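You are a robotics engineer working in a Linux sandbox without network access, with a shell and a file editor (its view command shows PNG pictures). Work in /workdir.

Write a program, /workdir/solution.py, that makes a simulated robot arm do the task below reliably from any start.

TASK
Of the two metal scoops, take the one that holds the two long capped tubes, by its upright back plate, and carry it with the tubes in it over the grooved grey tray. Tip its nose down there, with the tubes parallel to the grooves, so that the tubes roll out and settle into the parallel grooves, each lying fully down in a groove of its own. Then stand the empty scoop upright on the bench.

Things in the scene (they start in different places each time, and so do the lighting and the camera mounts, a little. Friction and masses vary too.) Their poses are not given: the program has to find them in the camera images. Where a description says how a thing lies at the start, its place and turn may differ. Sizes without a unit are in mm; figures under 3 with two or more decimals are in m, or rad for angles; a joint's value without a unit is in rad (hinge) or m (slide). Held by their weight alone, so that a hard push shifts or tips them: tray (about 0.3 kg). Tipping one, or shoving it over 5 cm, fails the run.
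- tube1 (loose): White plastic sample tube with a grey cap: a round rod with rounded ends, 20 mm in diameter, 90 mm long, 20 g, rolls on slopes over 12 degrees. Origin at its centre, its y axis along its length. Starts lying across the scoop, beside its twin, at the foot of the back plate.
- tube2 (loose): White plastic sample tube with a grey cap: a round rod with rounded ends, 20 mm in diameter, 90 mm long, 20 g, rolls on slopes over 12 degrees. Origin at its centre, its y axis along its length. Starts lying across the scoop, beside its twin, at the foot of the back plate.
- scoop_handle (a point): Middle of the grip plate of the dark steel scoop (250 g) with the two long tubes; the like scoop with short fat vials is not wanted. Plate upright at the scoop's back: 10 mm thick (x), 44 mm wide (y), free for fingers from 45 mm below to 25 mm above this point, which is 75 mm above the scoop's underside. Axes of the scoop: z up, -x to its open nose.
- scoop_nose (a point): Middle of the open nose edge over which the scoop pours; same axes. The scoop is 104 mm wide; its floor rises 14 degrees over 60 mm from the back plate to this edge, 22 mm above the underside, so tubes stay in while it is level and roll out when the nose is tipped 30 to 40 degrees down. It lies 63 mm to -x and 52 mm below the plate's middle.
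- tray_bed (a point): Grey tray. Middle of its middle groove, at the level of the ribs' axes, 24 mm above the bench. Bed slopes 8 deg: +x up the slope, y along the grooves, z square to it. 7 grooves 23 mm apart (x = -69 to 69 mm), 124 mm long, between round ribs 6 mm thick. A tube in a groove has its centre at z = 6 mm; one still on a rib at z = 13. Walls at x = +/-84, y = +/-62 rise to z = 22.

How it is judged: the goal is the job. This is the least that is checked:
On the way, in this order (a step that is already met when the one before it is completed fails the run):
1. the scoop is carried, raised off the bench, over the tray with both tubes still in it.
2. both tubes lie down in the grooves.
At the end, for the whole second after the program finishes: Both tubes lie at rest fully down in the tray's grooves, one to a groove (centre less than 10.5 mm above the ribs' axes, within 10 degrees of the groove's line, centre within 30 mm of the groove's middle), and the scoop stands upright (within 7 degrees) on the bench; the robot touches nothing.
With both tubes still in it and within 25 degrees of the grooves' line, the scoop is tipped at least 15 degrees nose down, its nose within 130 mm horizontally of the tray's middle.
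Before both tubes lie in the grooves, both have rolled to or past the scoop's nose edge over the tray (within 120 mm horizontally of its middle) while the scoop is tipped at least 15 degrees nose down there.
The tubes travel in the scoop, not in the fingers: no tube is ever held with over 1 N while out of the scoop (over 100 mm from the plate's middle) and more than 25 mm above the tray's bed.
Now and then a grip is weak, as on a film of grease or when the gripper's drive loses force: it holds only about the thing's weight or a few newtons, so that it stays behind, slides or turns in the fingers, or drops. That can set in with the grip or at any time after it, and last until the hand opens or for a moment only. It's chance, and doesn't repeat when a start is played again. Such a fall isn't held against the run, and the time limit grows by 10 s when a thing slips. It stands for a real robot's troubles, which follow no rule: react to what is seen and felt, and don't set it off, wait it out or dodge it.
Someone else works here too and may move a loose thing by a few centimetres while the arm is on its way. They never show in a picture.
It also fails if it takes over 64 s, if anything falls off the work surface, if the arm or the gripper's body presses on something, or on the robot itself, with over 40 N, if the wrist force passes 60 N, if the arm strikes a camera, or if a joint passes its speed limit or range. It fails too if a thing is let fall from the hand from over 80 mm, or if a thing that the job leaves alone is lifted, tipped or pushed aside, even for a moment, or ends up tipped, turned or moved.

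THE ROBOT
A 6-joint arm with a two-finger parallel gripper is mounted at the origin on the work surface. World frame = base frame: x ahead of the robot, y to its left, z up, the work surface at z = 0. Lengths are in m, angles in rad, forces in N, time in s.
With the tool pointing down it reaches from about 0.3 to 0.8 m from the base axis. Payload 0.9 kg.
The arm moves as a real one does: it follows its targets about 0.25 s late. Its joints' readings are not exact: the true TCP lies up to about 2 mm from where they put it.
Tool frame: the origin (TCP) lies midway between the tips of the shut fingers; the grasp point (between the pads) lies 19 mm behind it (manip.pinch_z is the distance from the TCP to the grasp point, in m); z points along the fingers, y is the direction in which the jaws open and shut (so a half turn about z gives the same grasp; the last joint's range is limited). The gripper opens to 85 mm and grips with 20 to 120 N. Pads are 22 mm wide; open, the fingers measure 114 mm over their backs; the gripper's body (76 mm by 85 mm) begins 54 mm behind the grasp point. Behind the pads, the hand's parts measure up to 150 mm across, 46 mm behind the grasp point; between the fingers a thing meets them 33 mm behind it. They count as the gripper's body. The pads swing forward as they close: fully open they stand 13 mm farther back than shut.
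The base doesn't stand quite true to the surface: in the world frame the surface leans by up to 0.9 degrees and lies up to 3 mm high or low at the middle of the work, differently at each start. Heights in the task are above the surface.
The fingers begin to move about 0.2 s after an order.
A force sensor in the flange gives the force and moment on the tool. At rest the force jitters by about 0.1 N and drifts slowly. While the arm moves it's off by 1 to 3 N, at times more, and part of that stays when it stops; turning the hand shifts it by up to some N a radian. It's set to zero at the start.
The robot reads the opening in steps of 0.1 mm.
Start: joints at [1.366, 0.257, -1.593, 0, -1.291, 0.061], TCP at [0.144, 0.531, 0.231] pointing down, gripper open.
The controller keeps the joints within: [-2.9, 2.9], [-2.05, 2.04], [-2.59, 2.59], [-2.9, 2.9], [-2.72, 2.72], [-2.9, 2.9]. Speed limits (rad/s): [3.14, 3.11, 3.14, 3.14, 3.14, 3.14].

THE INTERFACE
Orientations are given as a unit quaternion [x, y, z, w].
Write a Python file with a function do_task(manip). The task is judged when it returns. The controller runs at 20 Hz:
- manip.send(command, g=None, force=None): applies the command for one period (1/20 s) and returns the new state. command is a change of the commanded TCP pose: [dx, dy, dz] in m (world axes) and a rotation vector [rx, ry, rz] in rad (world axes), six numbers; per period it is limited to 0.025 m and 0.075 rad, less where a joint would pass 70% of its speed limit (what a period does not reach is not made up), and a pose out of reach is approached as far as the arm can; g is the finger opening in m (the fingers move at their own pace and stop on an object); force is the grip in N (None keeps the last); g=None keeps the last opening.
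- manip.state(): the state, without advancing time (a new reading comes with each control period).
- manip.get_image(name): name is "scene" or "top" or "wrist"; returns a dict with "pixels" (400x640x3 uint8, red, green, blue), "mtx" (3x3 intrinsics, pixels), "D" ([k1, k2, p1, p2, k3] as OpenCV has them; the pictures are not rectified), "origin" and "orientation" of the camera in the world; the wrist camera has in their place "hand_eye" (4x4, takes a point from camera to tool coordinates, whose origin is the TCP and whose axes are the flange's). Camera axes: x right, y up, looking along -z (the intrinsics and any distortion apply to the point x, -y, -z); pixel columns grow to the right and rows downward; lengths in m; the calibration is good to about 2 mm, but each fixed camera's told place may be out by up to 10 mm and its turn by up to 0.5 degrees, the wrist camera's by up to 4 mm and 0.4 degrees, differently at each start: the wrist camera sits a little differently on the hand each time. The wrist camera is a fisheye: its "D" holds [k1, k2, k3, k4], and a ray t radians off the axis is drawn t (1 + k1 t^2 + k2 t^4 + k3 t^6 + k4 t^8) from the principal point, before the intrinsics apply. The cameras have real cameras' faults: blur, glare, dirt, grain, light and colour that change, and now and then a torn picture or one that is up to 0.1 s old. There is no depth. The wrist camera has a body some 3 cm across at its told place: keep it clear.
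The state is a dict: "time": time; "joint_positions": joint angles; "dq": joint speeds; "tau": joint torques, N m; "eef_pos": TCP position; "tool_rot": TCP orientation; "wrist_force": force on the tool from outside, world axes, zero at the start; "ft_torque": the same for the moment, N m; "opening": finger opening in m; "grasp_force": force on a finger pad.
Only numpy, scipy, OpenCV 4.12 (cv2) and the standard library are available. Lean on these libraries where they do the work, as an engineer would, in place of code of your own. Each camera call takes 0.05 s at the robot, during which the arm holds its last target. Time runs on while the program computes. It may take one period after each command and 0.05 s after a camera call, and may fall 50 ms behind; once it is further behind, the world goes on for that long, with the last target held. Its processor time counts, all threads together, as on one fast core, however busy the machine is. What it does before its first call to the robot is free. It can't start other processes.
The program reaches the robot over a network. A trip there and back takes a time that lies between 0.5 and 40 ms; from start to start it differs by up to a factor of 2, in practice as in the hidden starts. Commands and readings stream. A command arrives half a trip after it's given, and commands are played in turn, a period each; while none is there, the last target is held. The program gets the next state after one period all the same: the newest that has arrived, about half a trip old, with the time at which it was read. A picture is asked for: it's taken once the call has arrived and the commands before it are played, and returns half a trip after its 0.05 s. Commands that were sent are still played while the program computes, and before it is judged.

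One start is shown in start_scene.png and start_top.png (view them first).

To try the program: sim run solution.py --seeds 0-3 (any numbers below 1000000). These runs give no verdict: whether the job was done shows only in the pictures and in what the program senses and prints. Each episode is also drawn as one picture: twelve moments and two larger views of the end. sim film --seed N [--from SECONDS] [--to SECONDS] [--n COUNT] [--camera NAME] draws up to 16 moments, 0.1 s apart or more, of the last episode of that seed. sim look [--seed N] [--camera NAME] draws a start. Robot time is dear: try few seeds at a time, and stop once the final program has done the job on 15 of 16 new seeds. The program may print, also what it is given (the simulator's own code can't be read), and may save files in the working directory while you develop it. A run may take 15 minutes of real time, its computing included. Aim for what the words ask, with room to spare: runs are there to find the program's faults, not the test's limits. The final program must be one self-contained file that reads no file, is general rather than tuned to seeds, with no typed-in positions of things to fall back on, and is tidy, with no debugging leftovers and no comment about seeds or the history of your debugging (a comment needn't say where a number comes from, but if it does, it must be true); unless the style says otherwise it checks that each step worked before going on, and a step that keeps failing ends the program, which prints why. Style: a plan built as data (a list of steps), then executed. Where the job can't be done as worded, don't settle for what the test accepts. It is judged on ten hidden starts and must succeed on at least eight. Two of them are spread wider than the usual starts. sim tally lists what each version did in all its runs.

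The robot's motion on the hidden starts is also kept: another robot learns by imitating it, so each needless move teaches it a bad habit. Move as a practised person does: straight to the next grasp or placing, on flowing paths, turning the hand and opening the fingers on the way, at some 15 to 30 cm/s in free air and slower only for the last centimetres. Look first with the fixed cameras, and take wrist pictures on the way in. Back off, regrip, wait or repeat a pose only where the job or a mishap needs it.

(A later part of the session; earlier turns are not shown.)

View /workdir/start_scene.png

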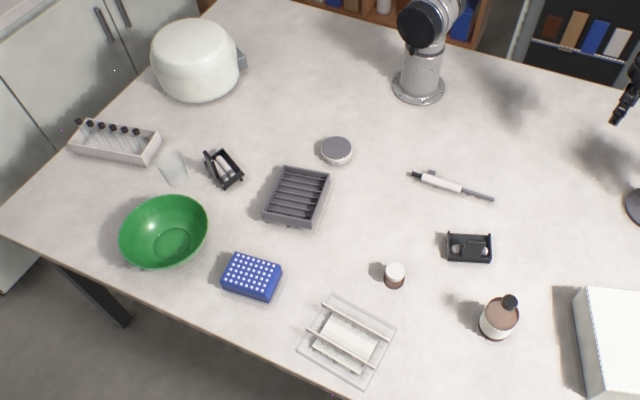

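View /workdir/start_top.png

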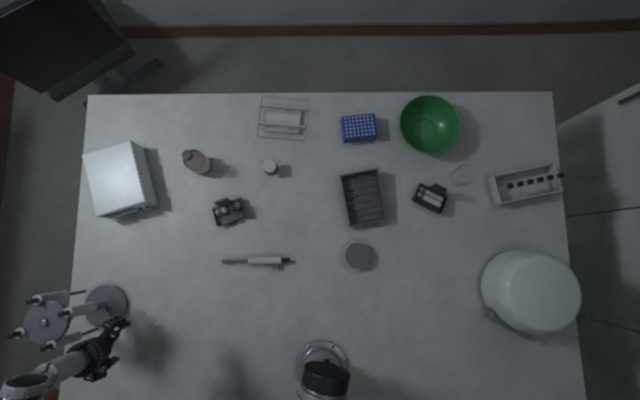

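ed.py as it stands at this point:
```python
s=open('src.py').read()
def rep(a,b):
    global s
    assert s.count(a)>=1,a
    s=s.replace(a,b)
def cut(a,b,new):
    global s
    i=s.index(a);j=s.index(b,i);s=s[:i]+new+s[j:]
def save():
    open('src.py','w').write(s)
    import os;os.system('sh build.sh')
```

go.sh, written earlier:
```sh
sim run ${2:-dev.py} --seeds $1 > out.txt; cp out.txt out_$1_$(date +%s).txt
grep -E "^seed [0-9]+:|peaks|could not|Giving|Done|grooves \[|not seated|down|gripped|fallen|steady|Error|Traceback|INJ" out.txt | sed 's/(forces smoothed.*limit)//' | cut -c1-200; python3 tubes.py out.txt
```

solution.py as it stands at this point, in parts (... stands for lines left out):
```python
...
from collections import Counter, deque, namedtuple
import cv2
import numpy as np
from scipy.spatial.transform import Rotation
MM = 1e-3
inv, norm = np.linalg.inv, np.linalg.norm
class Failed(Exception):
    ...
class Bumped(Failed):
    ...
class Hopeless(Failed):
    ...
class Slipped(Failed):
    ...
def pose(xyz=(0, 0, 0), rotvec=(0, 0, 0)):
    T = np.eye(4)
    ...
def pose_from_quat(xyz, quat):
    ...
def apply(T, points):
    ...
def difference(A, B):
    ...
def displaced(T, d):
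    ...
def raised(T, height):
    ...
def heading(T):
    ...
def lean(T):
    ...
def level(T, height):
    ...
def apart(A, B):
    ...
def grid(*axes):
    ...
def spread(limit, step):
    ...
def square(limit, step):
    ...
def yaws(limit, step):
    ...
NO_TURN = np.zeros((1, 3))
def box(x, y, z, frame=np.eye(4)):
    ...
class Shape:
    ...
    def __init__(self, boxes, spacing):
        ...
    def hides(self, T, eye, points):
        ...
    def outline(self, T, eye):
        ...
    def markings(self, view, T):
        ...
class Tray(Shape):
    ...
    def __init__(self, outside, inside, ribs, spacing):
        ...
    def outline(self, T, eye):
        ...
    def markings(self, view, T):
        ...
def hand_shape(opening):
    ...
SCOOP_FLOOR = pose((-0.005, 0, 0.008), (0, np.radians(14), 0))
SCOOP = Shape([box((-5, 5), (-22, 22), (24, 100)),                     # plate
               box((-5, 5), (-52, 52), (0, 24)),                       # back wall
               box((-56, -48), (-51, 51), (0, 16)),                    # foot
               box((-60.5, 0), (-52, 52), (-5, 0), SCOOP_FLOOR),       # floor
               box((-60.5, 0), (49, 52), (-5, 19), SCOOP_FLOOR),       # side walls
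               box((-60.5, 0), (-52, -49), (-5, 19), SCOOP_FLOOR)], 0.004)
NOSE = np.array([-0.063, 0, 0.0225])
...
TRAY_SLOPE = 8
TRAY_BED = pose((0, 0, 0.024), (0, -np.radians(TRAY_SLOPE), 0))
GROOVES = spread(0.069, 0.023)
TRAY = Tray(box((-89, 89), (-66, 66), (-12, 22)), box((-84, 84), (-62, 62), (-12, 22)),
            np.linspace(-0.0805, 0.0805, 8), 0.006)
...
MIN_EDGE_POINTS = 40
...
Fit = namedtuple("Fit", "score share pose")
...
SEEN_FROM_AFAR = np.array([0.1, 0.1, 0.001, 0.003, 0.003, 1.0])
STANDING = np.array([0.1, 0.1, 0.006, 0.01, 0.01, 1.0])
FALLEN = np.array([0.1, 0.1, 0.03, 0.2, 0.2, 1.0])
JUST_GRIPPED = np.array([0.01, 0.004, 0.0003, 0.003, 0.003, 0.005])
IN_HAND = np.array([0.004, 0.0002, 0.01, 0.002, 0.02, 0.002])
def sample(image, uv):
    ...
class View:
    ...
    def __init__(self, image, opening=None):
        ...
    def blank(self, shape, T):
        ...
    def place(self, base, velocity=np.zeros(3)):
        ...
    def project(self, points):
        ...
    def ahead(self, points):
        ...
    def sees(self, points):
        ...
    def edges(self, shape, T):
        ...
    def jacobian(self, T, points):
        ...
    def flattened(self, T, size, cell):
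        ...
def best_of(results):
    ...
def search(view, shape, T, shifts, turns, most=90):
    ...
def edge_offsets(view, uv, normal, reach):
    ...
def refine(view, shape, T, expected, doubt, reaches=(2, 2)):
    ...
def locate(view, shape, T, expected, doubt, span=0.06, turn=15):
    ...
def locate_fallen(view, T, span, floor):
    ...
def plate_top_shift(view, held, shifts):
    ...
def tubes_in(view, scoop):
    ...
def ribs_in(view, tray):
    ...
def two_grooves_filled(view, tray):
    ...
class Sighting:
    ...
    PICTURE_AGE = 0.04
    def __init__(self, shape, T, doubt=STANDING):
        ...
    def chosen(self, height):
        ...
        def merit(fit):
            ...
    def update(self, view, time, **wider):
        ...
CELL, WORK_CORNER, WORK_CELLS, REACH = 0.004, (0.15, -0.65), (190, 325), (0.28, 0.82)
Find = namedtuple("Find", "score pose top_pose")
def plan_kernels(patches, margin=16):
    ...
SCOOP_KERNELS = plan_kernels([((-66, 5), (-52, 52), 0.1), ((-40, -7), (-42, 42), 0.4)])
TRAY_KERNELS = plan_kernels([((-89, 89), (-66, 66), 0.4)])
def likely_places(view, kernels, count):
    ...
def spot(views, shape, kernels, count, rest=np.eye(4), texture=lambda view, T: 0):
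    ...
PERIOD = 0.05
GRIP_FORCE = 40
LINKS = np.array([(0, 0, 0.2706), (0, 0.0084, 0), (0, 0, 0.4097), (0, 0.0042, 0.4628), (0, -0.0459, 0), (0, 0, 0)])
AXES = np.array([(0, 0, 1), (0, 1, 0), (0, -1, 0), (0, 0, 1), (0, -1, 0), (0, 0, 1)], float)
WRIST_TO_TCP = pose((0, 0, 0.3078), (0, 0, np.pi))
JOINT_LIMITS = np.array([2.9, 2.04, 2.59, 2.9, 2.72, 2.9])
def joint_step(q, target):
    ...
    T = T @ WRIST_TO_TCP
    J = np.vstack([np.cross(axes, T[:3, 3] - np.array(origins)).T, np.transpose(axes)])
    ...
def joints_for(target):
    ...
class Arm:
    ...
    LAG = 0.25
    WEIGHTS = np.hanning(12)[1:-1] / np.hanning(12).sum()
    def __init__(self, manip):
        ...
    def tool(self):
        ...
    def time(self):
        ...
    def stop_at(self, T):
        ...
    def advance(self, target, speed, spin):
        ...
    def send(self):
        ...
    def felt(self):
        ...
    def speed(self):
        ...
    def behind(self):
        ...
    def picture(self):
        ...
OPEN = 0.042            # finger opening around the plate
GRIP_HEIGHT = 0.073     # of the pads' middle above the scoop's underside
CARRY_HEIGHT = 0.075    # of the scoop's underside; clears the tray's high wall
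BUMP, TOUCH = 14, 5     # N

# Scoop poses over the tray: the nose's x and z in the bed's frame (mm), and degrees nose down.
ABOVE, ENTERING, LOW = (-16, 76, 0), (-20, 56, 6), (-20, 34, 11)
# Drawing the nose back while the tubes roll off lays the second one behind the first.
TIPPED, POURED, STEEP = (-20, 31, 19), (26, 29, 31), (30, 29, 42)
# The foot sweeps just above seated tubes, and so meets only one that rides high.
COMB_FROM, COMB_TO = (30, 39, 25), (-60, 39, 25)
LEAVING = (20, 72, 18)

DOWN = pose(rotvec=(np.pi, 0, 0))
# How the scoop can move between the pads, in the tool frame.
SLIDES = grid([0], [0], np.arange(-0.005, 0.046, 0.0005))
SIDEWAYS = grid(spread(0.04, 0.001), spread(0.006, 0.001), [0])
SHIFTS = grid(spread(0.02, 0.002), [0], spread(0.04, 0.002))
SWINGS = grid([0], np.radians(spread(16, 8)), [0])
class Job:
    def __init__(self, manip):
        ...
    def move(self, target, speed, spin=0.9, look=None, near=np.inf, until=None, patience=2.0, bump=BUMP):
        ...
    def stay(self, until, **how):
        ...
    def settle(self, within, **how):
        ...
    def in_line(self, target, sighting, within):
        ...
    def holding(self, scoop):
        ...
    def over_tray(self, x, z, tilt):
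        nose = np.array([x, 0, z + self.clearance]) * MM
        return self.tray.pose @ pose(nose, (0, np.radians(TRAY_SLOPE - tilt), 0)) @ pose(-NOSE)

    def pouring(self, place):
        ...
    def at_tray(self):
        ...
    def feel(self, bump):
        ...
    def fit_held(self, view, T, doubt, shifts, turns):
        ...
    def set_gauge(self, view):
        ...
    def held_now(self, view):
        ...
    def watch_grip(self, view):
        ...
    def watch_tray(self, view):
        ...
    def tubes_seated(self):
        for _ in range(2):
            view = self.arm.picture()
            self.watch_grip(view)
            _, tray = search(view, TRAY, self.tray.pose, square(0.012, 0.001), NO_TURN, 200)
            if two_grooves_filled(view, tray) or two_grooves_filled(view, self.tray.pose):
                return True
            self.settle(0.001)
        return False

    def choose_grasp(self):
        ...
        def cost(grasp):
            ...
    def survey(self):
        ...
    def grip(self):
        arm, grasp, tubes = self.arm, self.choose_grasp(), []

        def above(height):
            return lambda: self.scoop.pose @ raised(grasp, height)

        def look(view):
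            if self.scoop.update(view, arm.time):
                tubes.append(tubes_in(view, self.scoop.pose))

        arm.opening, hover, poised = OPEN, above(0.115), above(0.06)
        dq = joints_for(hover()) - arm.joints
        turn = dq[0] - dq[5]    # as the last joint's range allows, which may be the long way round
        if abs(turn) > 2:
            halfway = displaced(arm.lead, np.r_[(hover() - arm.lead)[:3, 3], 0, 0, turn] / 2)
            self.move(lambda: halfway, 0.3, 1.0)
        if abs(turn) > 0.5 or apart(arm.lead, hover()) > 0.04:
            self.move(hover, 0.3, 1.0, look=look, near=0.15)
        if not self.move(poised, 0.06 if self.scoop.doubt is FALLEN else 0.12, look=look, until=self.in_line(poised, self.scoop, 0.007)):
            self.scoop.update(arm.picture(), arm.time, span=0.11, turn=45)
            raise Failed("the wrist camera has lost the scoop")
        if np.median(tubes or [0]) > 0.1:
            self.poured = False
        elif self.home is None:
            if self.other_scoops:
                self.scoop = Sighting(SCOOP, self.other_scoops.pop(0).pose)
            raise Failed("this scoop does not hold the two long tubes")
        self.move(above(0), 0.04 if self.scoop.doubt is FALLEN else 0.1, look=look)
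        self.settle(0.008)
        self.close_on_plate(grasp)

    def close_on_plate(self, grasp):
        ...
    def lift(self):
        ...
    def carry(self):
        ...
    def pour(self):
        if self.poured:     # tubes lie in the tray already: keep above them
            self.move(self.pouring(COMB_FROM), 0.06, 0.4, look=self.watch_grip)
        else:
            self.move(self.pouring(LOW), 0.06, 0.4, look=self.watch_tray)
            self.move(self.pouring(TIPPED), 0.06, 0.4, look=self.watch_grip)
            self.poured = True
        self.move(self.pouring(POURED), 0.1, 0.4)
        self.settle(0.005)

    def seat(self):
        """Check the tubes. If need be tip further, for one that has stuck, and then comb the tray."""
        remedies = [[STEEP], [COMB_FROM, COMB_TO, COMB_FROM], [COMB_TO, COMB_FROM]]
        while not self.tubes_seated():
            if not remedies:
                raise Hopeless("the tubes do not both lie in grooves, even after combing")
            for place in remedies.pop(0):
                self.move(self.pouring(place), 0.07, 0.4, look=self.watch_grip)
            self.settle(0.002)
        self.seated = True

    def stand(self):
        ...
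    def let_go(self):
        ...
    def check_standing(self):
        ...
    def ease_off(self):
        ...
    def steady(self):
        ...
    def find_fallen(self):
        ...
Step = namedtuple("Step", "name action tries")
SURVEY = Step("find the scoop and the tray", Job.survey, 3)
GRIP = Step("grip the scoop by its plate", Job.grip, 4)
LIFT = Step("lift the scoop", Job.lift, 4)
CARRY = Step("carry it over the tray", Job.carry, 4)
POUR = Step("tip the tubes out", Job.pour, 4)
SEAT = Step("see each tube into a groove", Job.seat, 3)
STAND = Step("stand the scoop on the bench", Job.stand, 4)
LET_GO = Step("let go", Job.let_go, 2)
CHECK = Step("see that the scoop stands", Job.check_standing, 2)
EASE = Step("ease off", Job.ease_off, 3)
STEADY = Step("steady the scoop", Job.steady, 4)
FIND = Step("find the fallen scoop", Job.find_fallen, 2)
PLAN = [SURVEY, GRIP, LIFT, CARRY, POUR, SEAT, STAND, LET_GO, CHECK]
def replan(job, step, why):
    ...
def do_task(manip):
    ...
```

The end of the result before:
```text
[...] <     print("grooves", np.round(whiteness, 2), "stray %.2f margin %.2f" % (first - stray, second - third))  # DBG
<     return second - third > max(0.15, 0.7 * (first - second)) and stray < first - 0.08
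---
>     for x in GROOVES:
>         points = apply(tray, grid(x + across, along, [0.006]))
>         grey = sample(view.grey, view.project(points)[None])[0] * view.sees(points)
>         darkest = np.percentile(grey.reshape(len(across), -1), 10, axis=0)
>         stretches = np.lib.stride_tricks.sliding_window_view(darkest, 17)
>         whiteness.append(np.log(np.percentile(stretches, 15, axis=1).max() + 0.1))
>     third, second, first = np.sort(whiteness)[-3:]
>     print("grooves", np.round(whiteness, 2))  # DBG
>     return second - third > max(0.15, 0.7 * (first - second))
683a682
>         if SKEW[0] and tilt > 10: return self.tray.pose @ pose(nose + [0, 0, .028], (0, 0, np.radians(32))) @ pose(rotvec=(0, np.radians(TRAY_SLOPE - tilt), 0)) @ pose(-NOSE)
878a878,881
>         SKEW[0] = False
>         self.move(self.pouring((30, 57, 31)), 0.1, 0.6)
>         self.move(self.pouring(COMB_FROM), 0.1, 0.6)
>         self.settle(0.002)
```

```bash
cd /workdir && python3 - <<'E'
from ed import *
rep('''        for _ in range(2):
            view = self.arm.picture()
            self.watch_grip(view)
            _, tray = search(view, TRAY, self.tray.pose, square(0.012, 0.001), NO_TURN, 200)
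            if two_grooves_filled(view, tray) or two_grooves_filled(view, self.tray.pose):
                return True
            self.settle(0.001)
        return False
''','''        """Watch the tubes until they lie in the grooves, or have had the time to."""
        deadline = self.arm.time + 0.9
        while self.arm.time < deadline:
            view = self.arm.picture()
            self.watch_grip(view)
            _, tray = search(view, TRAY, self.tray.pose, square(0.012, 0.001), NO_TURN, 200)
            if two_grooves_filled(view, self.tray.pose) or two_grooves_filled(view, tray):
                return True
            self.settle(0.001)
        return False
''')
rep('''        if not self.move(poised, 0.06 if self.scoop.doubt is FALLEN else 0.12, look=look, until=self.in_line(poised, self.scoop, 0.007)):
''','''        pace = 0.5 if self.scoop.doubt is FALLEN else 1.0
        if not self.move(poised, 0.12 * pace, look=look, until=self.in_line(poised, self.scoop, 0.007)):
''')
rep('''0.04 if self.scoop.doubt is FALLEN else 0.1, look=look''','''0.1 * pace, look=look''')
save()
s=open('dev.py').read()
s=s.replace('MM = 1e-3\n','MM = 1e-3\nSKEW = [True]\n',1)
a='        return self.tray.pose @ pose(nose, (0, np.radians(TRAY_SLOPE - tilt), 0)) @ pose(-NOSE)\n'
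s=s.replace(a,'        if SKEW[0] and tilt > 10: return self.tray.pose @ pose(nose + [0, 0, .028], (0, 0, np.radians(32))) @ pose(rotvec=(0, np.radians(TRAY_SLOPE - tilt), 0)) @ pose(-NOSE)\n'+a)
a='        self.move(self.pouring(POURED), 0.1, 0.4)\n        self.settle(0.005)\n'
assert a in s
s=s.replace(a,a+'''        SKEW[0] = False
        self.move(self.pouring((30, 57, 31)), 0.1, 0.6)
        self.move(self.pouring(COMB_FROM), 0.1, 0.6)
        self.settle(0.002)
''')
open('dev_skew.py','w').write(s)
E
sh go.sh 18 dev_skew.py; awk 'length>120' solution.py
```

```text
seed 18: ran (32.37 s, 0.73 s of it while the program computed)
  peaks : {'wrist_N': 4.18, 'joint_speed': 0.52}
    gripped 0.85 [ 0.3  0.  -0.1  1.3 -0.4  1.5] [-0.4 -0.4  1.2  0.   0.   0. ]
    grooves [-1.28 -1.01 -0.77 -1.11 -1.14 -2.3  -2.3 ] stray -1.00 margin 0.09
    grooves [-1.33 -1.06 -0.73 -0.69 -1.15 -2.3  -2.3 ] stray -0.94 margin 0.33
    grooves [-1.27 -1.03 -0.77 -1.09 -1.15 -2.3  -2.3 ] stray -0.99 margin 0.06
    grooves [-1.37 -1.05 -0.75 -0.7  -1.15 -2.3  -2.3 ] stray -0.93 margin 0.29
    grooves [-1.27 -0.99 -0.77 -1.07 -1.15 -2.3  -2.3 ] stray -1.01 margin 0.09
    grooves [-1.35 -1.04 -0.74 -0.67 -1.14 -2.3  -2.3 ] stray -0.91 margin 0.30
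    grooves [-1.29 -1.   -0.77 -1.07 -1.15 -2.3  -2.3 ] stray -1.01 margin 0.07
    grooves [-1.37 -1.03 -0.74 -0.69 -1.15 -2.3  -2.3 ] stray -0.93 margin 0.29
    grooves [-1.28 -0.98 -0.76 -1.09 -1.12 -2.3  -2.3 ] stray -1.01 margin 0.11
    grooves [-1.35 -1.03 -0.73 -0.66 -1.14 -2.3  -2.3 ] stray -0.91 margin 0.29
    grooves [-1.29 -0.99 -0.77 -1.1  -1.14 -2.3  -2.3 ] stray -1.01 margin 0.11
    grooves [-1.35 -1.04 -0.73 -0.68 -1.15 -2.3  -2.3 ] stray -0.93 margin 0.31
    grooves [-1.29 -0.98 -0.75 -1.09 -1.13 -2.3  -2.3 ] stray -1.00 margin 0.11
    grooves [-1.36 -1.03 -0.74 -0.67 -1.15 -2.3  -2.3 ] stray -0.92 margin 0.29
    not seated [(30, 29, 42)]
    grooves [-1.6  -0.96 -1.27 -1.31 -1.3  -2.3  -2.3 ] stray -1.19 margin 0.03
    grooves [-1.32 -1.18 -1.13 -0.89 -1.3  -2.3  -2.3 ] stray -1.13 margin 0.05
    grooves [-1.71 -1.03 -1.3  -1.31 -1.33 -2.3  -2.3 ] stray -1.27 margin 0.01
    grooves [-1.31 -1.19 -1.23 -0.92 -1.33 -2.3  -2.3 ] stray -1.17 margin 0.04
    grooves [-1.66 -1.   -1.28 -1.31 -1.33 -2.3  -2.3 ] stray -1.23 margin 0.03
    grooves [-1.31 -1.16 -1.21 -0.97 -1.33 -2.3  -2.3 ] stray -1.21 margin 0.05
    grooves [-1.71 -1.02 -1.29 -1.3  -1.33 -2.3  -2.3 ] stray -1.25 margin 0.01
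    grooves [-1.34 -1.19 -1.16 -0.93 -1.32 -2.3  -2.3 ] stray -1.17 margin 0.02
    grooves [-1.67 -1.   -1.27 -1.28 -1.32 -2.3  -2.3 ] stray -1.22 margin 0.01
    grooves [-1.31 -1.16 -1.14 -0.94 -1.32 -2.3  -2.3 ] stray -1.16 margin 0.02
    grooves [-1.62 -0.99 -1.28 -1.31 -1.31 -2.3  -2.3 ] stray -1.22 margin 0.03
    grooves [-1.33 -1.16 -1.17 -0.95 -1.3  -2.3  -2.3 ] stray -1.18 margin 0.01
    grooves [-1.63 -0.98 -1.28 -1.29 -1.32 -2.3  -2.3 ] stray -1.21 margin 0.01
    grooves [-1.32 -1.16 -1.16 -0.96 -1.31 -2.3  -2.3 ] stray -1.19 margin 0.00
    grooves [-1.68 -0.99 -1.26 -1.3  -1.32 -2.3  -2.3 ] stray -1.23 margin 0.03
    grooves [-1.32 -1.16 -1.18 -0.97 -1.3  -2.3  -2.3 ] stray -1.19 margin 0.02
    not seated [(30, 39, 25), (-60, 39, 25), (30, 39, 25)]
    grooves [-1.24 -0.94 -0.8  -1.04 -2.3  -2.3  -2.3 ] stray -1.03 margin 0.10
    grooves [-1.22 -1.04 -0.72 -0.72 -1.16 -2.3  -2.3 ] stray -0.96 margin 0.32
    grooves [-1.33 -0.99 -0.78 -1.03 -1.17 -2.3  -2.3 ] stray -0.99 margin 0.05
    grooves [-1.34 -1.06 -0.75 -0.7  -1.14 -2.3  -2.3 ] stray -0.92 margin 0.31
    grooves [-1.28 -1.02 -0.8  -1.09 -1.14 -2.3  -2.3 ] stray -1.03 margin 0.07
    grooves [-1.27 -1.06 -0.75 -0.69 -1.13 -2.3  -2.3 ] stray -0.93 margin 0.32
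    grooves [-1.24 -1.   -0.78 -1.11 -1.14 -2.3  -2.3 ] stray -1.02 margin 0.10
    grooves [-1.34 -1.03 -0.74 -0.68 -1.15 -2.3  -2.3 ] stray -0.94 margin 0.30
    grooves [-1.25 -0.98 -0.75 -1.11 -1.13 -2.3  -2.3 ] stray -0.99 margin 0.12
    grooves [-1.35 -1.03 -0.74 -0.68 -1.14 -2.3  -2.3 ] stray -0.92 margin 0.30
    grooves [-1.29 -1.   -0.75 -1.11 -1.15 -2.3  -2.3 ] stray -0.99 margin 0.12
    grooves [-1.33 -1.05 -0.73 -0.66 -1.15 -2.3  -2.3 ] stray -0.92 margin 0.32
    grooves [-1.29 -1.01 -0.78 -1.14 -1.16 -2.3  -2.3 ] stray -1.02 margin 0.12
    grooves [-1.35 -1.06 -0.73 -0.67 -1.16 -2.3  -2.3 ] stray -0.93 margin 0.33
    grooves [-1.31 -1.01 -0.77 -1.12 -1.16 -2.3  -2.3 ] stray -1.00 margin 0.11
    grooves [-1.35 -1.05 -0.74 -0.68 -1.16 -2.3  -2.3 ] stray -0.93 margin 0.31
    not seated [(-60, 39, 25), (30, 39, 25)]
    grooves [-1.21 -0.98 -0.82 -1.05 -2.3  -2.3  -2.3 ] stray -1.03 margin 0.06
    grooves [-1.2  -1.06 -0.74 -0.74 -1.15 -2.3  -2.3 ] stray -0.97 margin 0.31
    grooves [-1.32 -1.01 -0.8  -1.02 -1.2  -2.3  -2.3 ] stray -1.01 margin 0.01
    grooves [-1.34 -1.07 -0.76 -0.71 -1.14 -2.3  -2.3 ] stray -0.93 margin 0.31
    grooves [-1.3  -0.99 -0.81 -1.1  -1.16 -2.3  -2.3 ] stray -1.04 margin 0.10
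    grooves [-1.33 -1.08 -0.76 -0.7  -1.14 -2.3  -2.3 ] stray -0.94 margin 0.32
    grooves [-1.28 -1.   -0.79 -1.11 -1.17 -2.3  -2.3 ] stray -1.00 margin 0.10
    grooves [-1.36 -1.04 -0.75 -0.7  -1.16 -2.3  -2.3 ] stray -0.94 margin 0.29
    grooves [-1.29 -0.98 -0.77 -1.11 -1.16 -2.3  -2.3 ] stray -1.01 margin 0.13
    grooves [-1.37 -1.02 -0.75 -0.68 -1.14 -2.3  -2.3 ] stray -0.92 margin 0.27
    grooves [-1.27 -1.   -0.79 -1.1  -1.16 -2.3  -2.3 ] stray -1.02 margin 0.11
    grooves [-1.39 -1.04 -0.75 -0.7  -1.14 -2.3  -2.3 ] stray -0.93 margin 0.29
    grooves [-1.29 -1.   -0.76 -1.08 -1.14 -2.3  -2.3 ] stray -1.00 margin 0.08
    grooves [-1.33 -1.04 -0.74 -0.67 -1.14 -2.3  -2.3 ] stray -0.92 margin 0.30
    grooves [-1.28 -1.02 -0.75 -1.12 -1.15 -2.3  -2.3 ] stray -1.00 margin 0.11
    grooves [-1.34 -1.04 -0.74 -0.68 -1.14 -2.3  -2.3 ] stray -0.93 margin 0.31
    25.4 s: could not see each tube into a groove: the tubes do not both lie in grooves, even after combing
    Giving up: the step 'see each tube into a groove' keeps failing.
    steady [0.  0.  1.7 0.  0.  0. ]
    down [0.1 0.4 0.3 1.1 0.2 0.1] [ 0.  -2.6  3.6]
```

View /workdir/pics/o.png

```bash
cd /workdir && tail -8 out.txt; ls -t pics | head -5
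```

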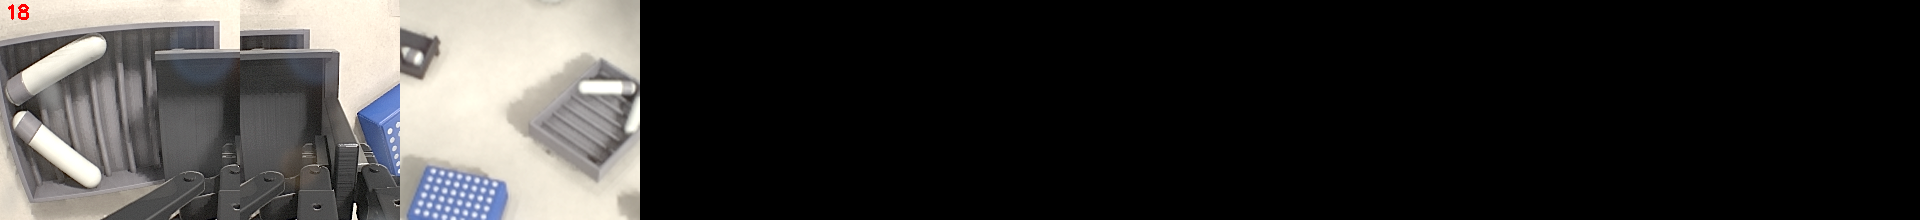

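```text
    27.17 held 0.73 True [0.  0.  1.5 0.  0.  0. ] 0.009648 29 [-0.1 -2.9 -2.4] tilt 14.8
    27.48 held 0.86 True [ 0.5 -0.1  1.3  0.1  0.3 -0. ] 0.009648 29 [-0.7 -1.6 -2. ] tilt 10.6
    27.78 held 0.68 True [0.  0.  0.6 0.  0.  0. ] 0.009648 29 [ 0.4 -2.6 -1.7] tilt 6.5
    28.10 held 0.87 True [ 0.4  0.1 -0.1  0.  -3.3  0.6] 0.009648 29 [ 0.  -2.3 -1.5] tilt 2.6
    down [0.1 0.4 0.3 1.1 0.2 0.1] [ 0.  -2.6  3.6]
    LOG /workdir/data/r_1799217312550817059.pkl
seed 18 drawn, picture: /workdir/pics/film_49_18.png
1 run
o.png
film_49_18.png
film_48_18.png
film_48_17.png
film_48_16.png
```

```bash
cd /workdir && grep -E " tray |->" out.txt | tail -12; sim film --seed 18 --from 17 --to 22 --n 12 --camera scene; python3 - <<'E'
import pickle,numpy as np
log=pickle.load(open('/workdir/data/r_1799217312550817059.pkl','rb'))
for e in [e for e in log if e[0]=='send'][::4]:
    s=e[3]
    if 16<s['time']<22: print(round(s['time'],2),np.round(np.array(s['eef_pos'])*1e3,1),np.round(s['wrist_force'],1))
E
```

```text
    7.55 tray 0.93 0.87 v0.02 (529.7 24.7 27.8 | -0.6 -8.0 -14.3) tool (564.4 26.7 121.2 | 175.1 -0.1 75.5)
          -> (530.2 25.3 27.6 | -0.6 -8.0 -14.3)
    7.86 tray 0.99 0.93 v0.01 (529.7 25.0 27.8 | -0.6 -8.0 -14.4) tool (562.2 24.0 120.1 | 174.1 0.1 75.8)
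          -> (529.8 25.3 27.7 | -0.6 -8.0 -14.4)
    8.17 tray 1.02 0.97 v0.01 (529.8 25.3 27.7 | -0.4 -8.0 -14.4) tool (561.7 20.3 120.2 | 174.0 0.5 76.1)
          -> (529.8 25.3 27.8 | -0.4 -8.0 -14.4)
    8.48 tray 1.02 0.95 v0.03 (530.0 25.0 27.8 | -0.5 -8.0 -14.5) tool (560.9 22.6 121.6 | 173.4 1.0 80.1)
          -> (530.0 25.0 27.8 | -0.5 -8.0 -14.5)
    8.79 tray 0.91 0.87 v0.03 (530.2 24.7 28.2 | -0.6 -8.0 -14.4) tool (559.6 30.9 123.6 | 172.5 1.7 86.7)
          -> (530.2 24.7 27.8 | -0.6 -8.0 -14.4)
    9.10 tray 0.77 0.76 v0.02 (530.4 25.0 28.3 | -0.4 -8.1 -14.4) tool (558.4 38.3 125.6 | 171.8 2.6 93.3)
          -> (530.5 24.7 28.0 | -0.4 -8.1 -14.4)
picture: /workdir/pics/part_0_18.png
16.12 [579.7  13.5 128.5] [ 2.3 -1.1 -3.2]
16.38 [579.2  13.1 128. ] [ 2.2 -2.  -3.6]
16.64 [580.3  10.5 129.6] [ 2.2 -1.8 -2.4]
16.9 [584.6   7.3 130.8] [ 1.3 -1.4 -4.1]
17.1 [588.1   5.1 130.8] [ 2.1 -1.6 -2.8]
17.37 [590.5   7.3 129.4] [ 2.8 -0.3 -3.2]
17.62 [580.3  11.3 126.1] [ 2.2 -0.3 -3.8]
17.88 [561.8  17.5 122.9] [ 2.  -0.9 -3.6]
18.15 [544.9  22.3 120.6] [ 1.9 -0.1 -1.4]
18.35 [533.   25.6 119. ] [ 1.9 -1.1 -3.2]
18.61 [519.3  29.2 117.1] [ 1.4 -0.9 -2.5]
18.88 [521.9  29.5 118.4] [ 1.  -0.9 -4.2]
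19.13 [537.6  25.2 119.9] [ 1.7 -1.3 -3.6]
19.39 [553.8  20.3 122.1] [ 1.8 -1.2 -2.6]
19.59 [566.2  17.  123.8] [ 1.6 -1.1 -4.5]
19.86 [583.1  12.6 126.2] [ 0.8 -1.1 -3.4]
20.06 [591.7  10.3 127.5] [ 1.1 -1.2 -2.8]
20.32 [595.4   9.4 128.1] [ 1.8 -1.2 -3.5]
20.69 [596.1   9.3 128.2] [ 1.3 -0.6 -3.2]
21.13 [596.2   9.2 128.2] [ 1.4 -0.9 -3.4]
21.39 [596.2   9.2 128.2] [ 1.7 -0.8 -3.3]
21.66 [588.9   8.9 125.2] [ 1.8 -1.5 -2.4]
21.92 [575.4  14.  124.9] [ 2.4 -0.4 -3.7]
```

View /workdir/pics/part_0_18.png

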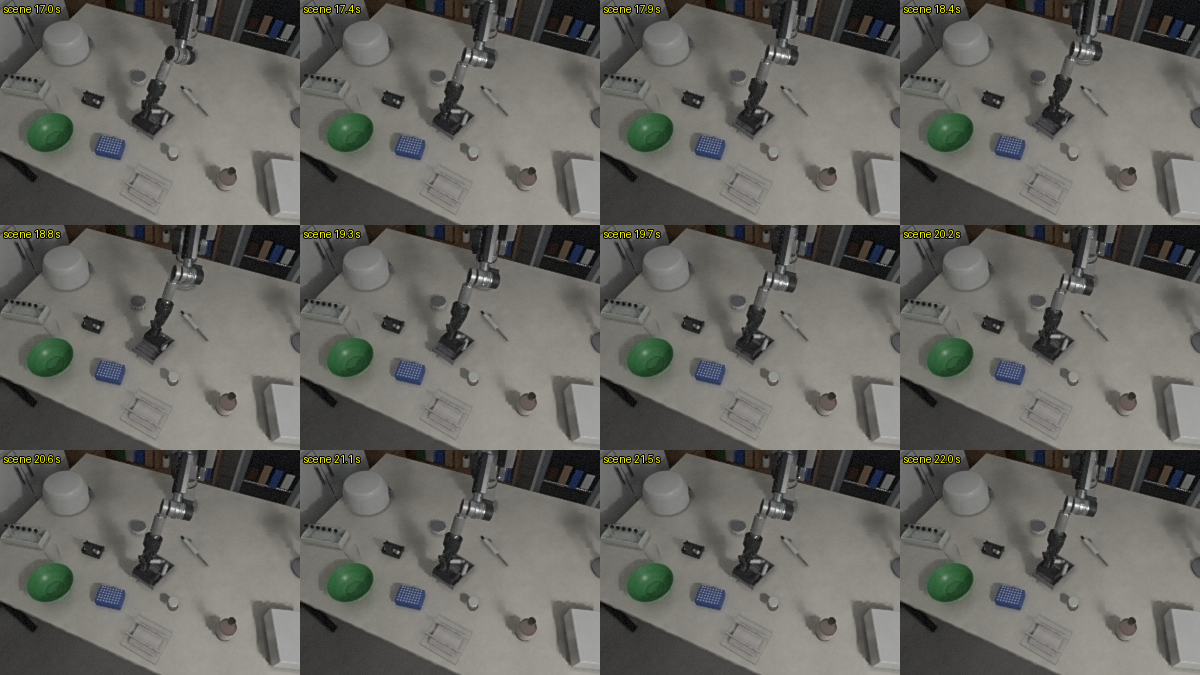

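```bash
cd /workdir && cat > mkskew.py <<'E'
s=open('dev.py').read()
s=s.replace('MM = 1e-3\n','MM = 1e-3\nSKEW = [True]\n',1)
a='        return self.tray.pose @ pose(nose, (0, np.radians(TRAY_SLOPE - tilt), 0)) @ pose(-NOSE)\n'
s=s.replace(a,'        if SKEW[0] and tilt > 10: return self.tray.pose @ pose(nose + [0, 0, .028], (0, 0, np.radians(32))) @ pose(rotvec=(0, np.radians(TRAY_SLOPE - tilt), 0)) @ pose(-NOSE)\n'+a)
a='        self.move(self.pouring(POURED), 0.1, 0.4)\n        self.settle(0.005)\n'
assert a in s
s=s.replace(a,a+'''        SKEW[0] = False
        self.move(self.pouring((30, 57, 31)), 0.1, 0.6)
        self.move(self.pouring(OVER_TUBES), 0.1, 0.6)
        self.settle(0.002)
''')
open('dev_skew.py','w').write(s)
E
python3 - <<'E'
from ed import *
rep('''# The foot sweeps just above seated tubes, and so meets only one that rides high.
COMB_FROM, COMB_TO = (30, 39, 25), (-60, 39, 25)
LEAVING = (20, 72, 18)
''','''OVER_TUBES, LEAVING = (30, 39, 25), (20, 72, 18)
# The foot sweeps just above seated tubes, to meet only one that rides high: once, then a little lower.
COMBS = [[(x, z, 25) for x in (30, -60, 30)] for z in (39, 36)]
''')
rep("self.pouring(COMB_FROM), 0.06","self.pouring(OVER_TUBES), 0.06")
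rep("[[STEEP], [COMB_FROM, COMB_TO, COMB_FROM], [COMB_TO, COMB_FROM]]","[[STEEP]] + COMBS")
save()
E
python3 mkskew.py; sh go.sh 18 dev_skew.py | grep -v "grooves \["
```

View /workdir/pics/o.png

```text
seed 18: ran (32.26 s, 1.37 s of it while the program computed)
  peaks : {'wrist_N': 4.17, 'joint_speed': 0.52}
    gripped 0.88 [ 0.3  0.3 -0.   0.6 -0.3  2.7] [-0.5 -0.4  1.2  0.   0.   0. ]
    not seated [(30, 29, 42)]
    not seated [(30, 39, 25), (-60, 39, 25), (30, 39, 25)]
    not seated [(30, 36, 25), (-60, 36, 25), (30, 36, 25)]
    26.1 s: could not see each tube into a groove: the tubes do not both lie in grooves, even after combing
    Giving up: the step 'see each tube into a groove' keeps failing.
    steady [ 0.   0.  -0.3  0.   0.   0. ]
    down [0.1 0.4 0.8 1.2 0.1 0. ] [ 0.2 -2.  -2.2]
```

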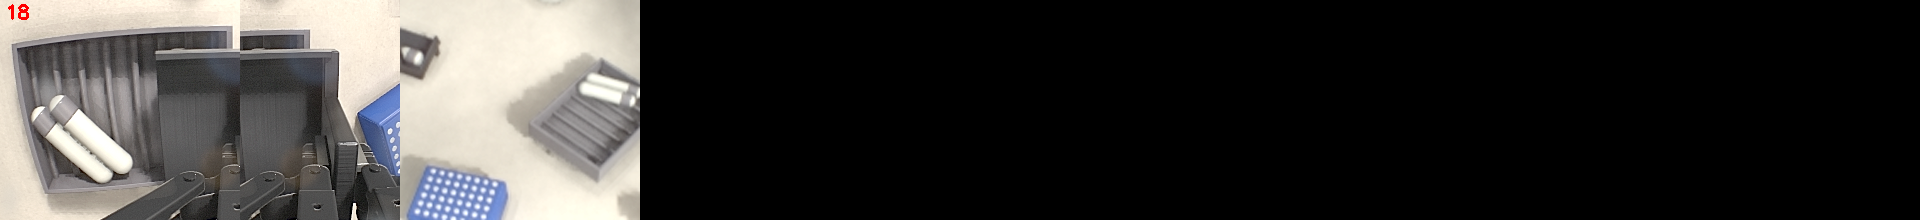

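```bash
cd /workdir && grep -E " scoop |->" out.txt | head -40 | tail -22; python3 - <<'E'
import pickle,numpy as np,re,cv2
f=re.search(r'LOG (\S+)',open('out.txt').read())[1]
log=pickle.load(open(f,'rb'))
W=[e for e in log if e[0]=='image' and e[1]=='wrist' and 11<e[3]['time']<26]
W=[W[i] for i in np.linspace(0,len(W)-1,20).astype(int)]
nm=lambda im:(255*(im/max(np.percentile(im,97),1)).clip(0,1)**.7).astype(np.uint8)
o=[]
for e in W:
    a=nm(e[2]['pixels'][100:320,80:380,::-1]);cv2.putText(a,'%.1f'%e[3]['time'],(5,18),0,.6,(0,0,255),2);o.append(a)
cv2.imwrite('pics/p.png',np.vstack([np.hstack(o[i:i+5]) for i in range(0,20,5)]))
E
```

View /workdir/pics/p.png

```text
    scoop (606.0 384.1 -0.1 | 0.0 -0.0 14.9) tray (534.1 34.3 23.8 | 0.0 -8.0 -14.7)
    2.86 scoop 0.70 0.88 v0.31 (601.7 376.6 0.6 | 0.2 -0.1 13.9) tool (478.2 426.8 188.1 | 179.8 -0.1 96.6)
          -> (601.7 376.6 0.6 | 0.2 -0.1 13.9)
    3.17 scoop 0.82 0.91 v0.23 (600.9 377.4 1.7 | 0.3 -0.5 13.9) tool (560.9 400.1 176.5 | 179.8 -0.1 101.9)
          -> (600.9 377.4 1.2 | 0.3 -0.5 13.9)
    3.48 scoop 0.79 0.91 v0.09 (601.9 378.4 2.7 | 0.4 -0.3 15.3) tool (598.3 383.4 156.4 | -180.0 0.0 104.2)
          -> (601.0 378.5 1.7 | 0.4 -0.3 15.3)
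    3.79 scoop 0.77 0.89 v0.08 (601.8 378.4 0.5 | 0.3 0.1 15.6) tool (601.4 379.3 128.2 | 179.6 -0.3 104.1)
          -> (601.8 378.4 0.6 | 0.3 0.1 15.6)
    4.10 scoop 0.78 0.90 v0.09 (602.1 378.4 2.7 | 0.5 -0.3 15.4) tool (600.8 377.7 105.4 | 179.5 -0.4 104.2)
          -> (602.0 378.4 2.2 | 0.5 -0.3 15.4)
          -> (531.2 33.4 27.3 | 0.0 -8.0 -14.4)
          -> (530.7 28.4 27.4 | -0.1 -8.0 -14.2)
          -> (529.9 24.6 27.4 | -0.2 -8.0 -14.4)
          -> (529.7 24.9 27.6 | -0.6 -8.0 -14.4)
          -> (529.9 25.5 27.7 | -0.2 -8.0 -14.4)
          -> (530.0 25.4 27.7 | -0.1 -8.0 -14.5)
          -> (530.2 24.9 27.7 | -0.5 -8.0 -14.5)
          -> (530.3 24.8 27.9 | -0.6 -8.1 -14.5)
          -> (530.5 24.9 28.2 | -0.5 -8.2 -14.4)
```

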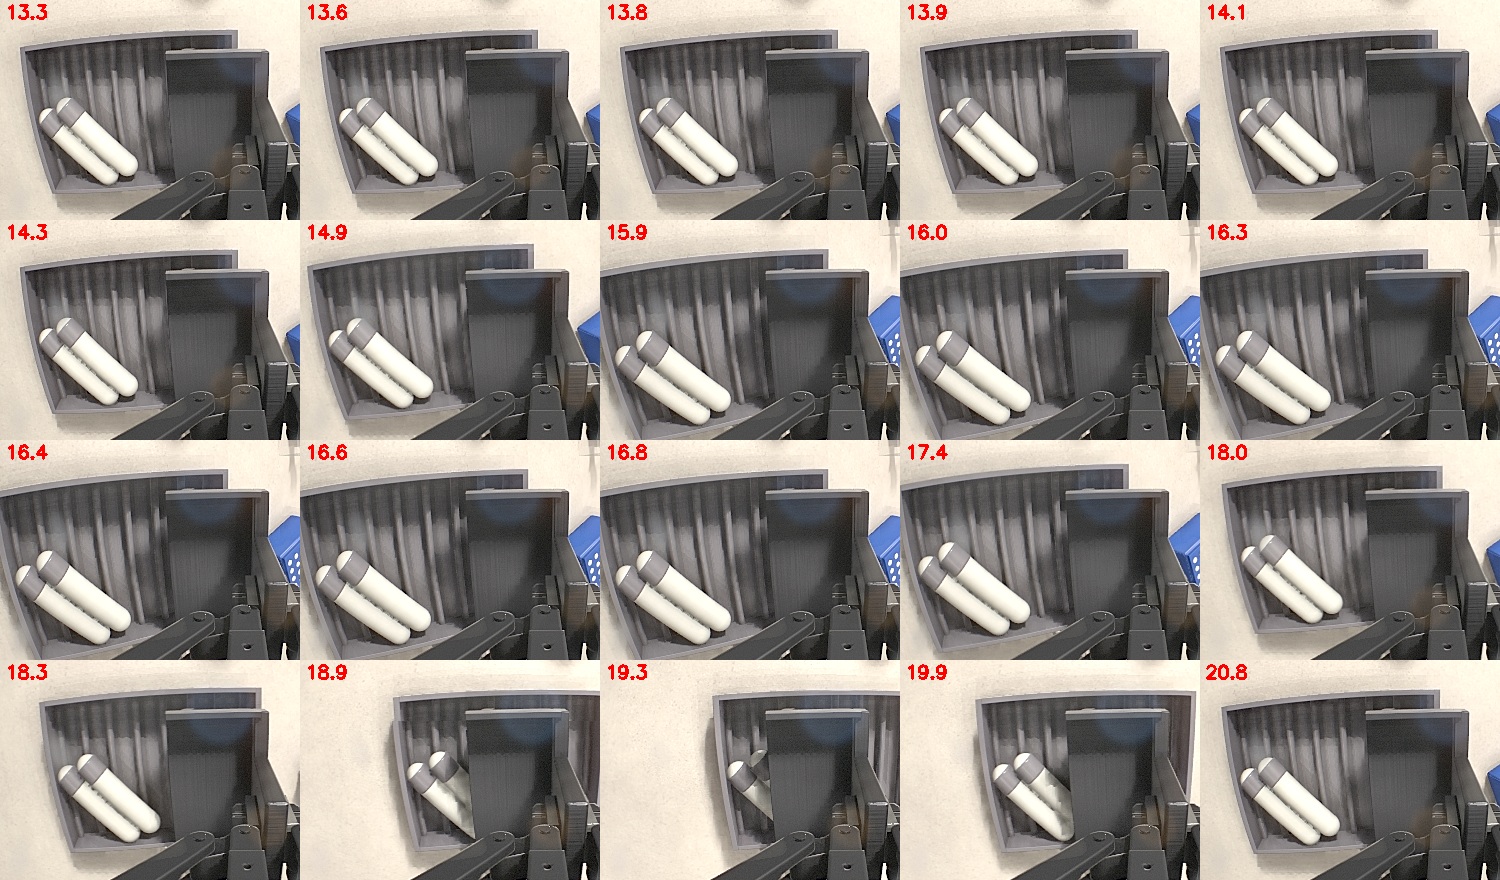

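```bash
cd /workdir && python3 - <<'E'
from ed import *
rep('''# The foot sweeps just above seated tubes, to meet only one that rides high: once, then a little lower.
COMBS = [[(x, z, 25) for x in (30, -60, 30)] for z in (39, 36)]
''','''# The foot sweeps just above seated tubes, and so meets only one that rides high.
COMB = [OVER_TUBES, (-60, 39, 25), OVER_TUBES]
''')
rep("[[STEEP]] + COMBS","[[STEEP], COMB]")
save()
E
python3 - <<'E'
import ast,re
s=open('/workdir/solution.py').read();t=ast.parse(s)
names=set()
for n in ast.walk(t):
    if isinstance(n,(ast.FunctionDef,ast.ClassDef)): names.add(n.name)
    if isinstance(n,ast.Name) and isinstance(n.ctx,ast.Store): names.add(n.id)
    if isinstance(n,ast.Attribute) and isinstance(n.ctx,ast.Store): names.add(n.attr)
print([n for n in names if len(re.findall(r'\b'+n+r'\b',s))<2])
print(len(s.splitlines()), 'fmt' in s, 'DBG' in s, 'seed' in s)
E
python3 -c "import solution"; awk 'length>120' solution.py; sim run solution.py --seeds 100-103
```

```text
['do_task']
1012 False False False
seed 100: ran (15.68 s, 1.22 s of it while the program computed)
  peaks (forces smoothed over 0.04 s; joint_speed as a share of its limit): {'wrist_N': 10.72, 'joint_speed': 0.28}
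  printed:
    Done: the tubes lie in the grooves and the scoop stands on the bench.
seed 101: ran (17.79 s, 0.81 s of it while the program computed)
  peaks (forces smoothed over 0.04 s; joint_speed as a share of its limit): {'wrist_N': 7.46, 'joint_speed': 0.29}
  printed:
    Done: the tubes lie in the grooves and the scoop stands on the bench.
seed 102: ran (17.62 s, 0.77 s of it while the program computed)
  peaks (forces smoothed over 0.04 s; joint_speed as a share of its limit): {'wrist_N': 10.7, 'joint_speed': 0.29}; upsets: ['tray was moved 26 mm at 3.0 s']
  printed:
    Done: the tubes lie in the grooves and the scoop stands on the bench.
seed 103: ran (29.96 s, 0.7 s of it while the program computed)
  peaks (forces smoothed over 0.04 s; joint_speed as a share of its limit): {'wrist_N': 14.96, 'joint_speed': 0.34}; upsets: ['tray was moved 18 mm at 7.0 s']
  printed:
    9.3 s: could not tip the tubes out: the scoop has moved 22 mm in the fingers
    10.9 s: could not tip the tubes out: the wrist felt 22 N
    13.0 s: could not tip the tubes out: the wrist felt 16 N
    24.1 s: could not stand the scoop on the bench: the scoop has moved 25 mm in the fingers
    Done: the tubes lie in the grooves and the scoop stands on the bench.
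seed 100 drawn, picture: /workdir/pics/film_54_100.png
seed 101 drawn, picture: /workdir/pics/film_54_101.png
seed 102 drawn, picture: /workdir/pics/film_54_102.png
seed 103 drawn, picture: /workdir/pics/film_54_103.png
4 run
```

View /workdir/pics/film_54_103.png

View /workdir/pics/film_54_100.png

```bash
cd /workdir && sim film --seed 103 --from 6.5 --to 14 --n 16 --camera wrist; sim film --help | head -20
```

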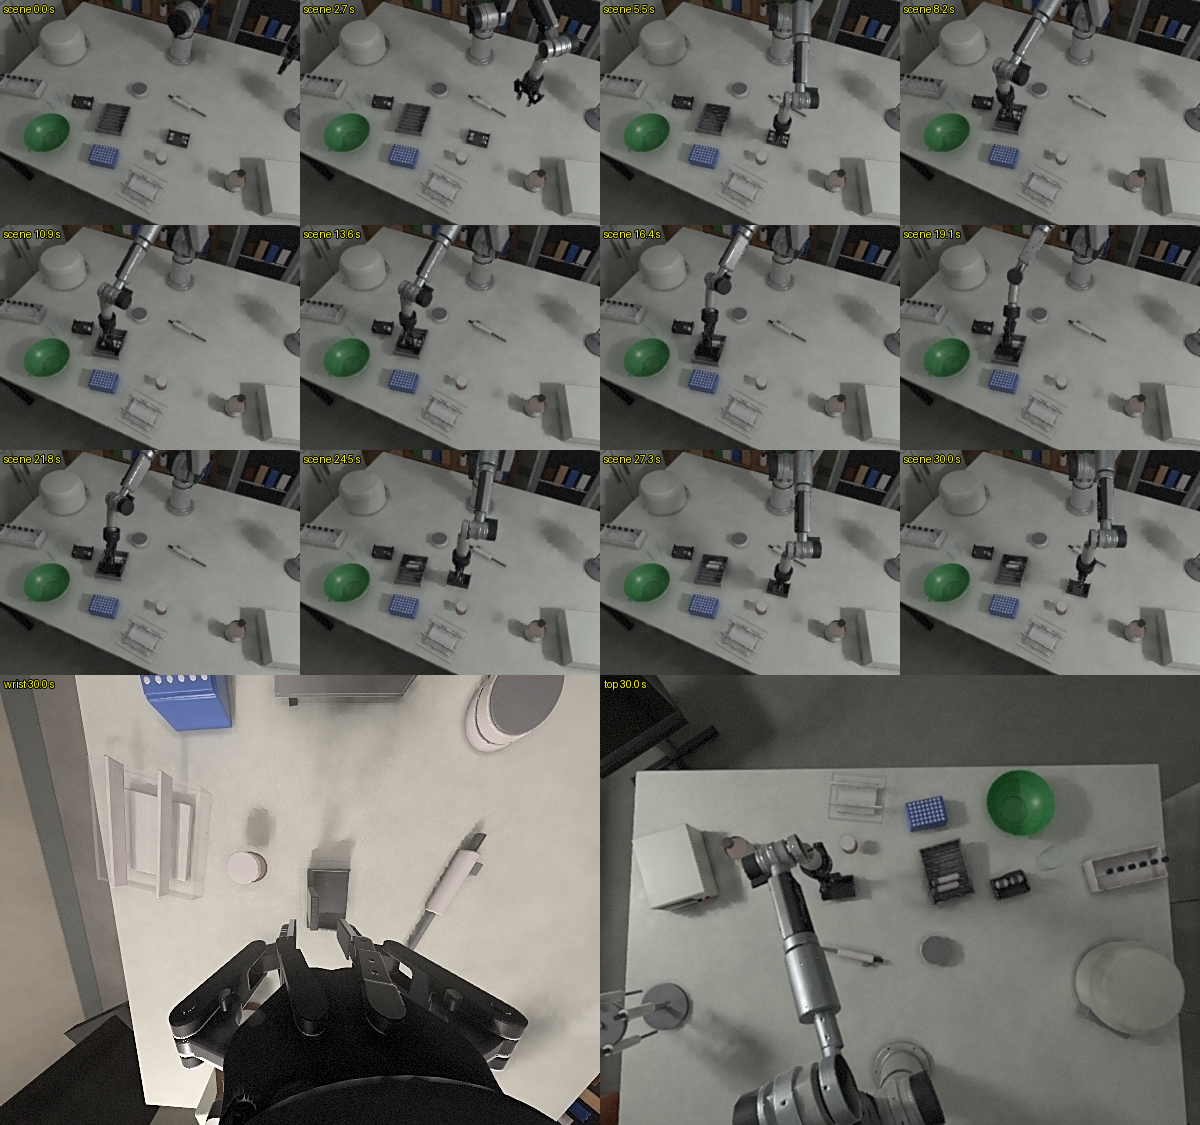

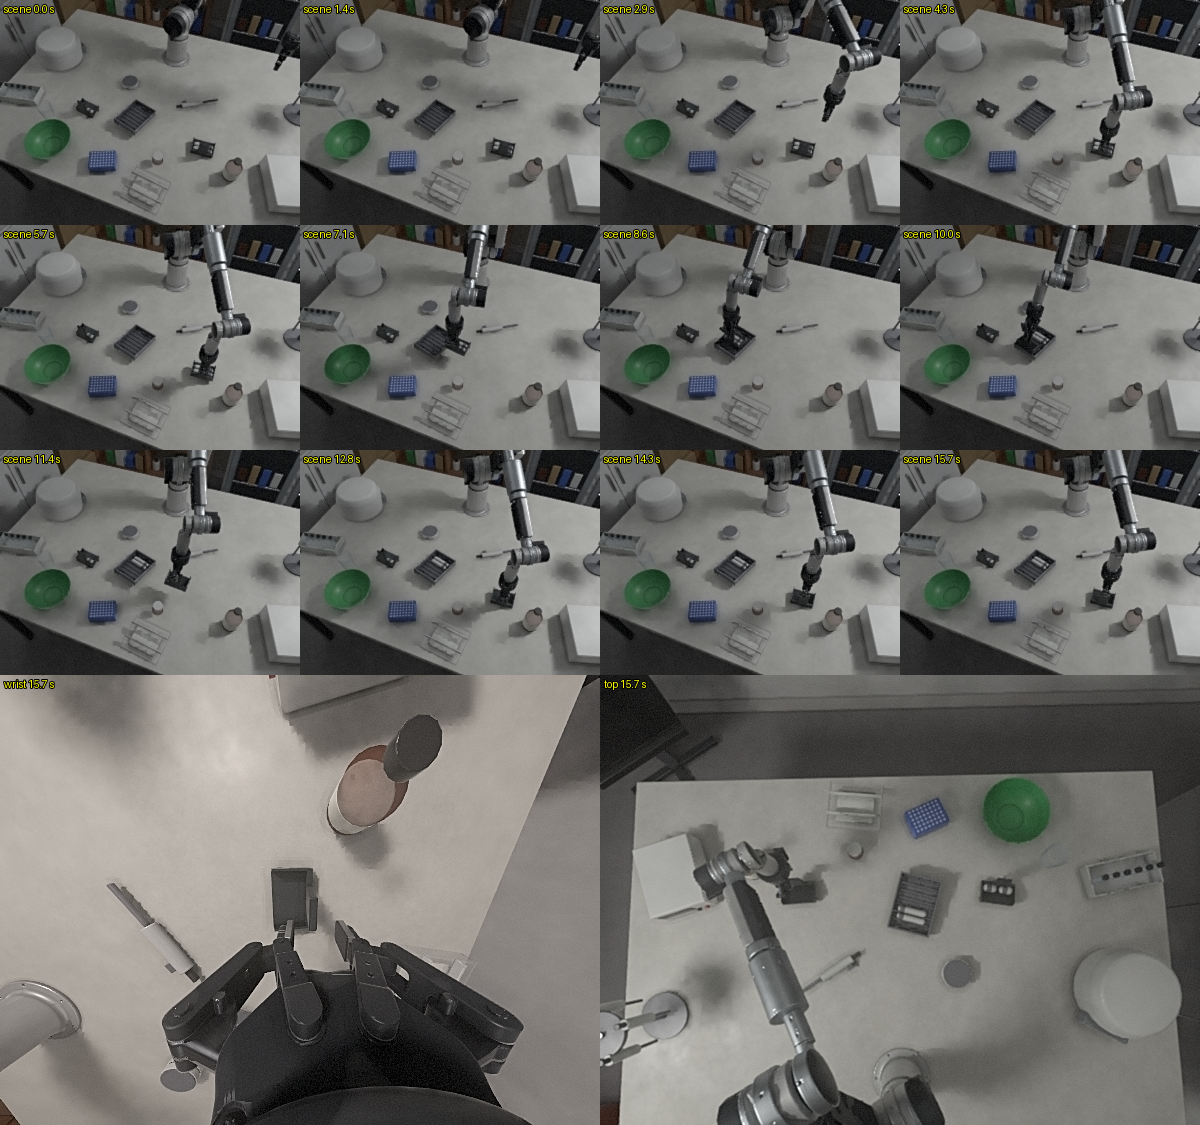

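```text
picture: /workdir/pics/part_1_103.png
usage: sim film [-h] [--seed SEED] [--from START] [--to STOP] [--n N]
                [--camera CAMERA]

options:
  -h, --help       show this help message and exit
  --seed SEED
  --from START
  --to STOP
  --n N
  --camera CAMERA
```

View /workdir/pics/part_1_103.png

```bash
cd /workdir && sim film --seed 103 --from 14 --to 29 --n 16 --camera wrist
```

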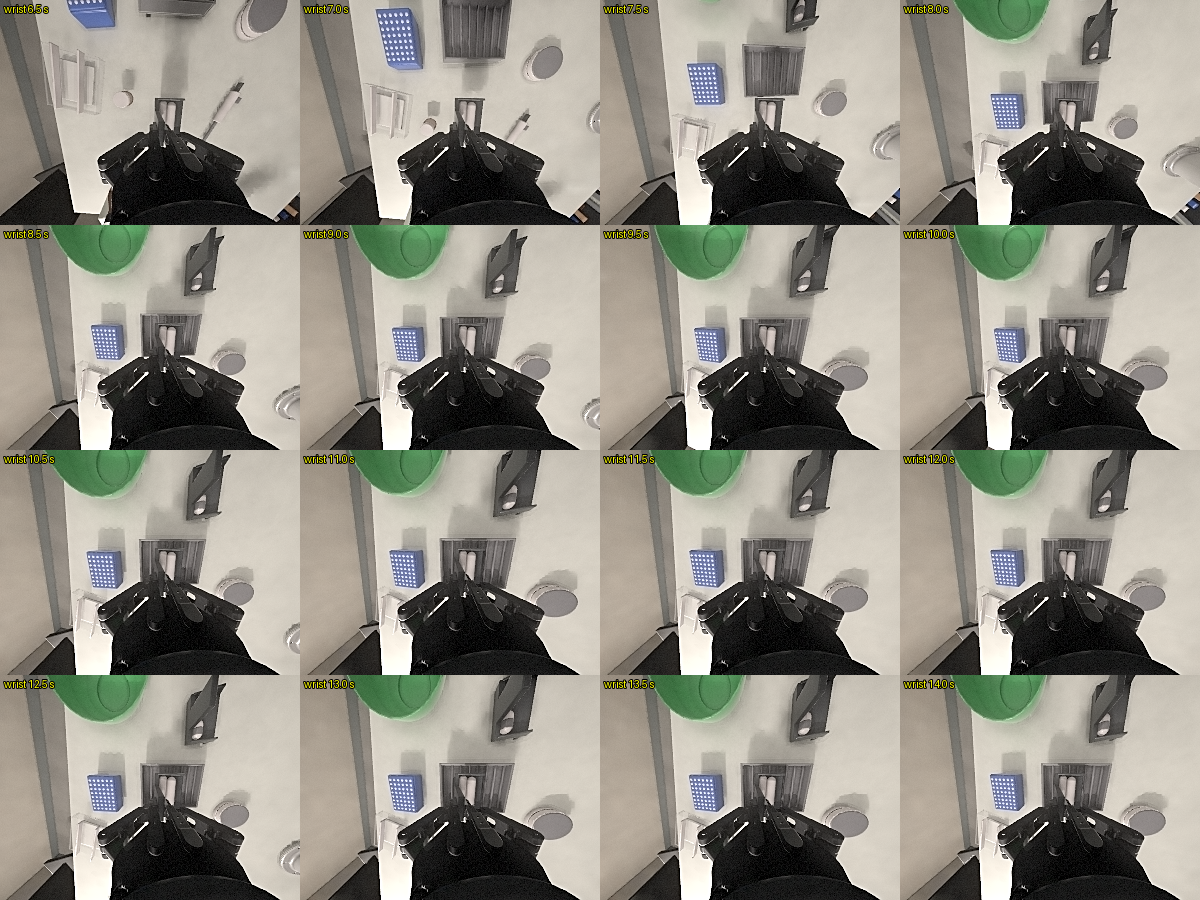

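```text
picture: /workdir/pics/part_2_103.png
```

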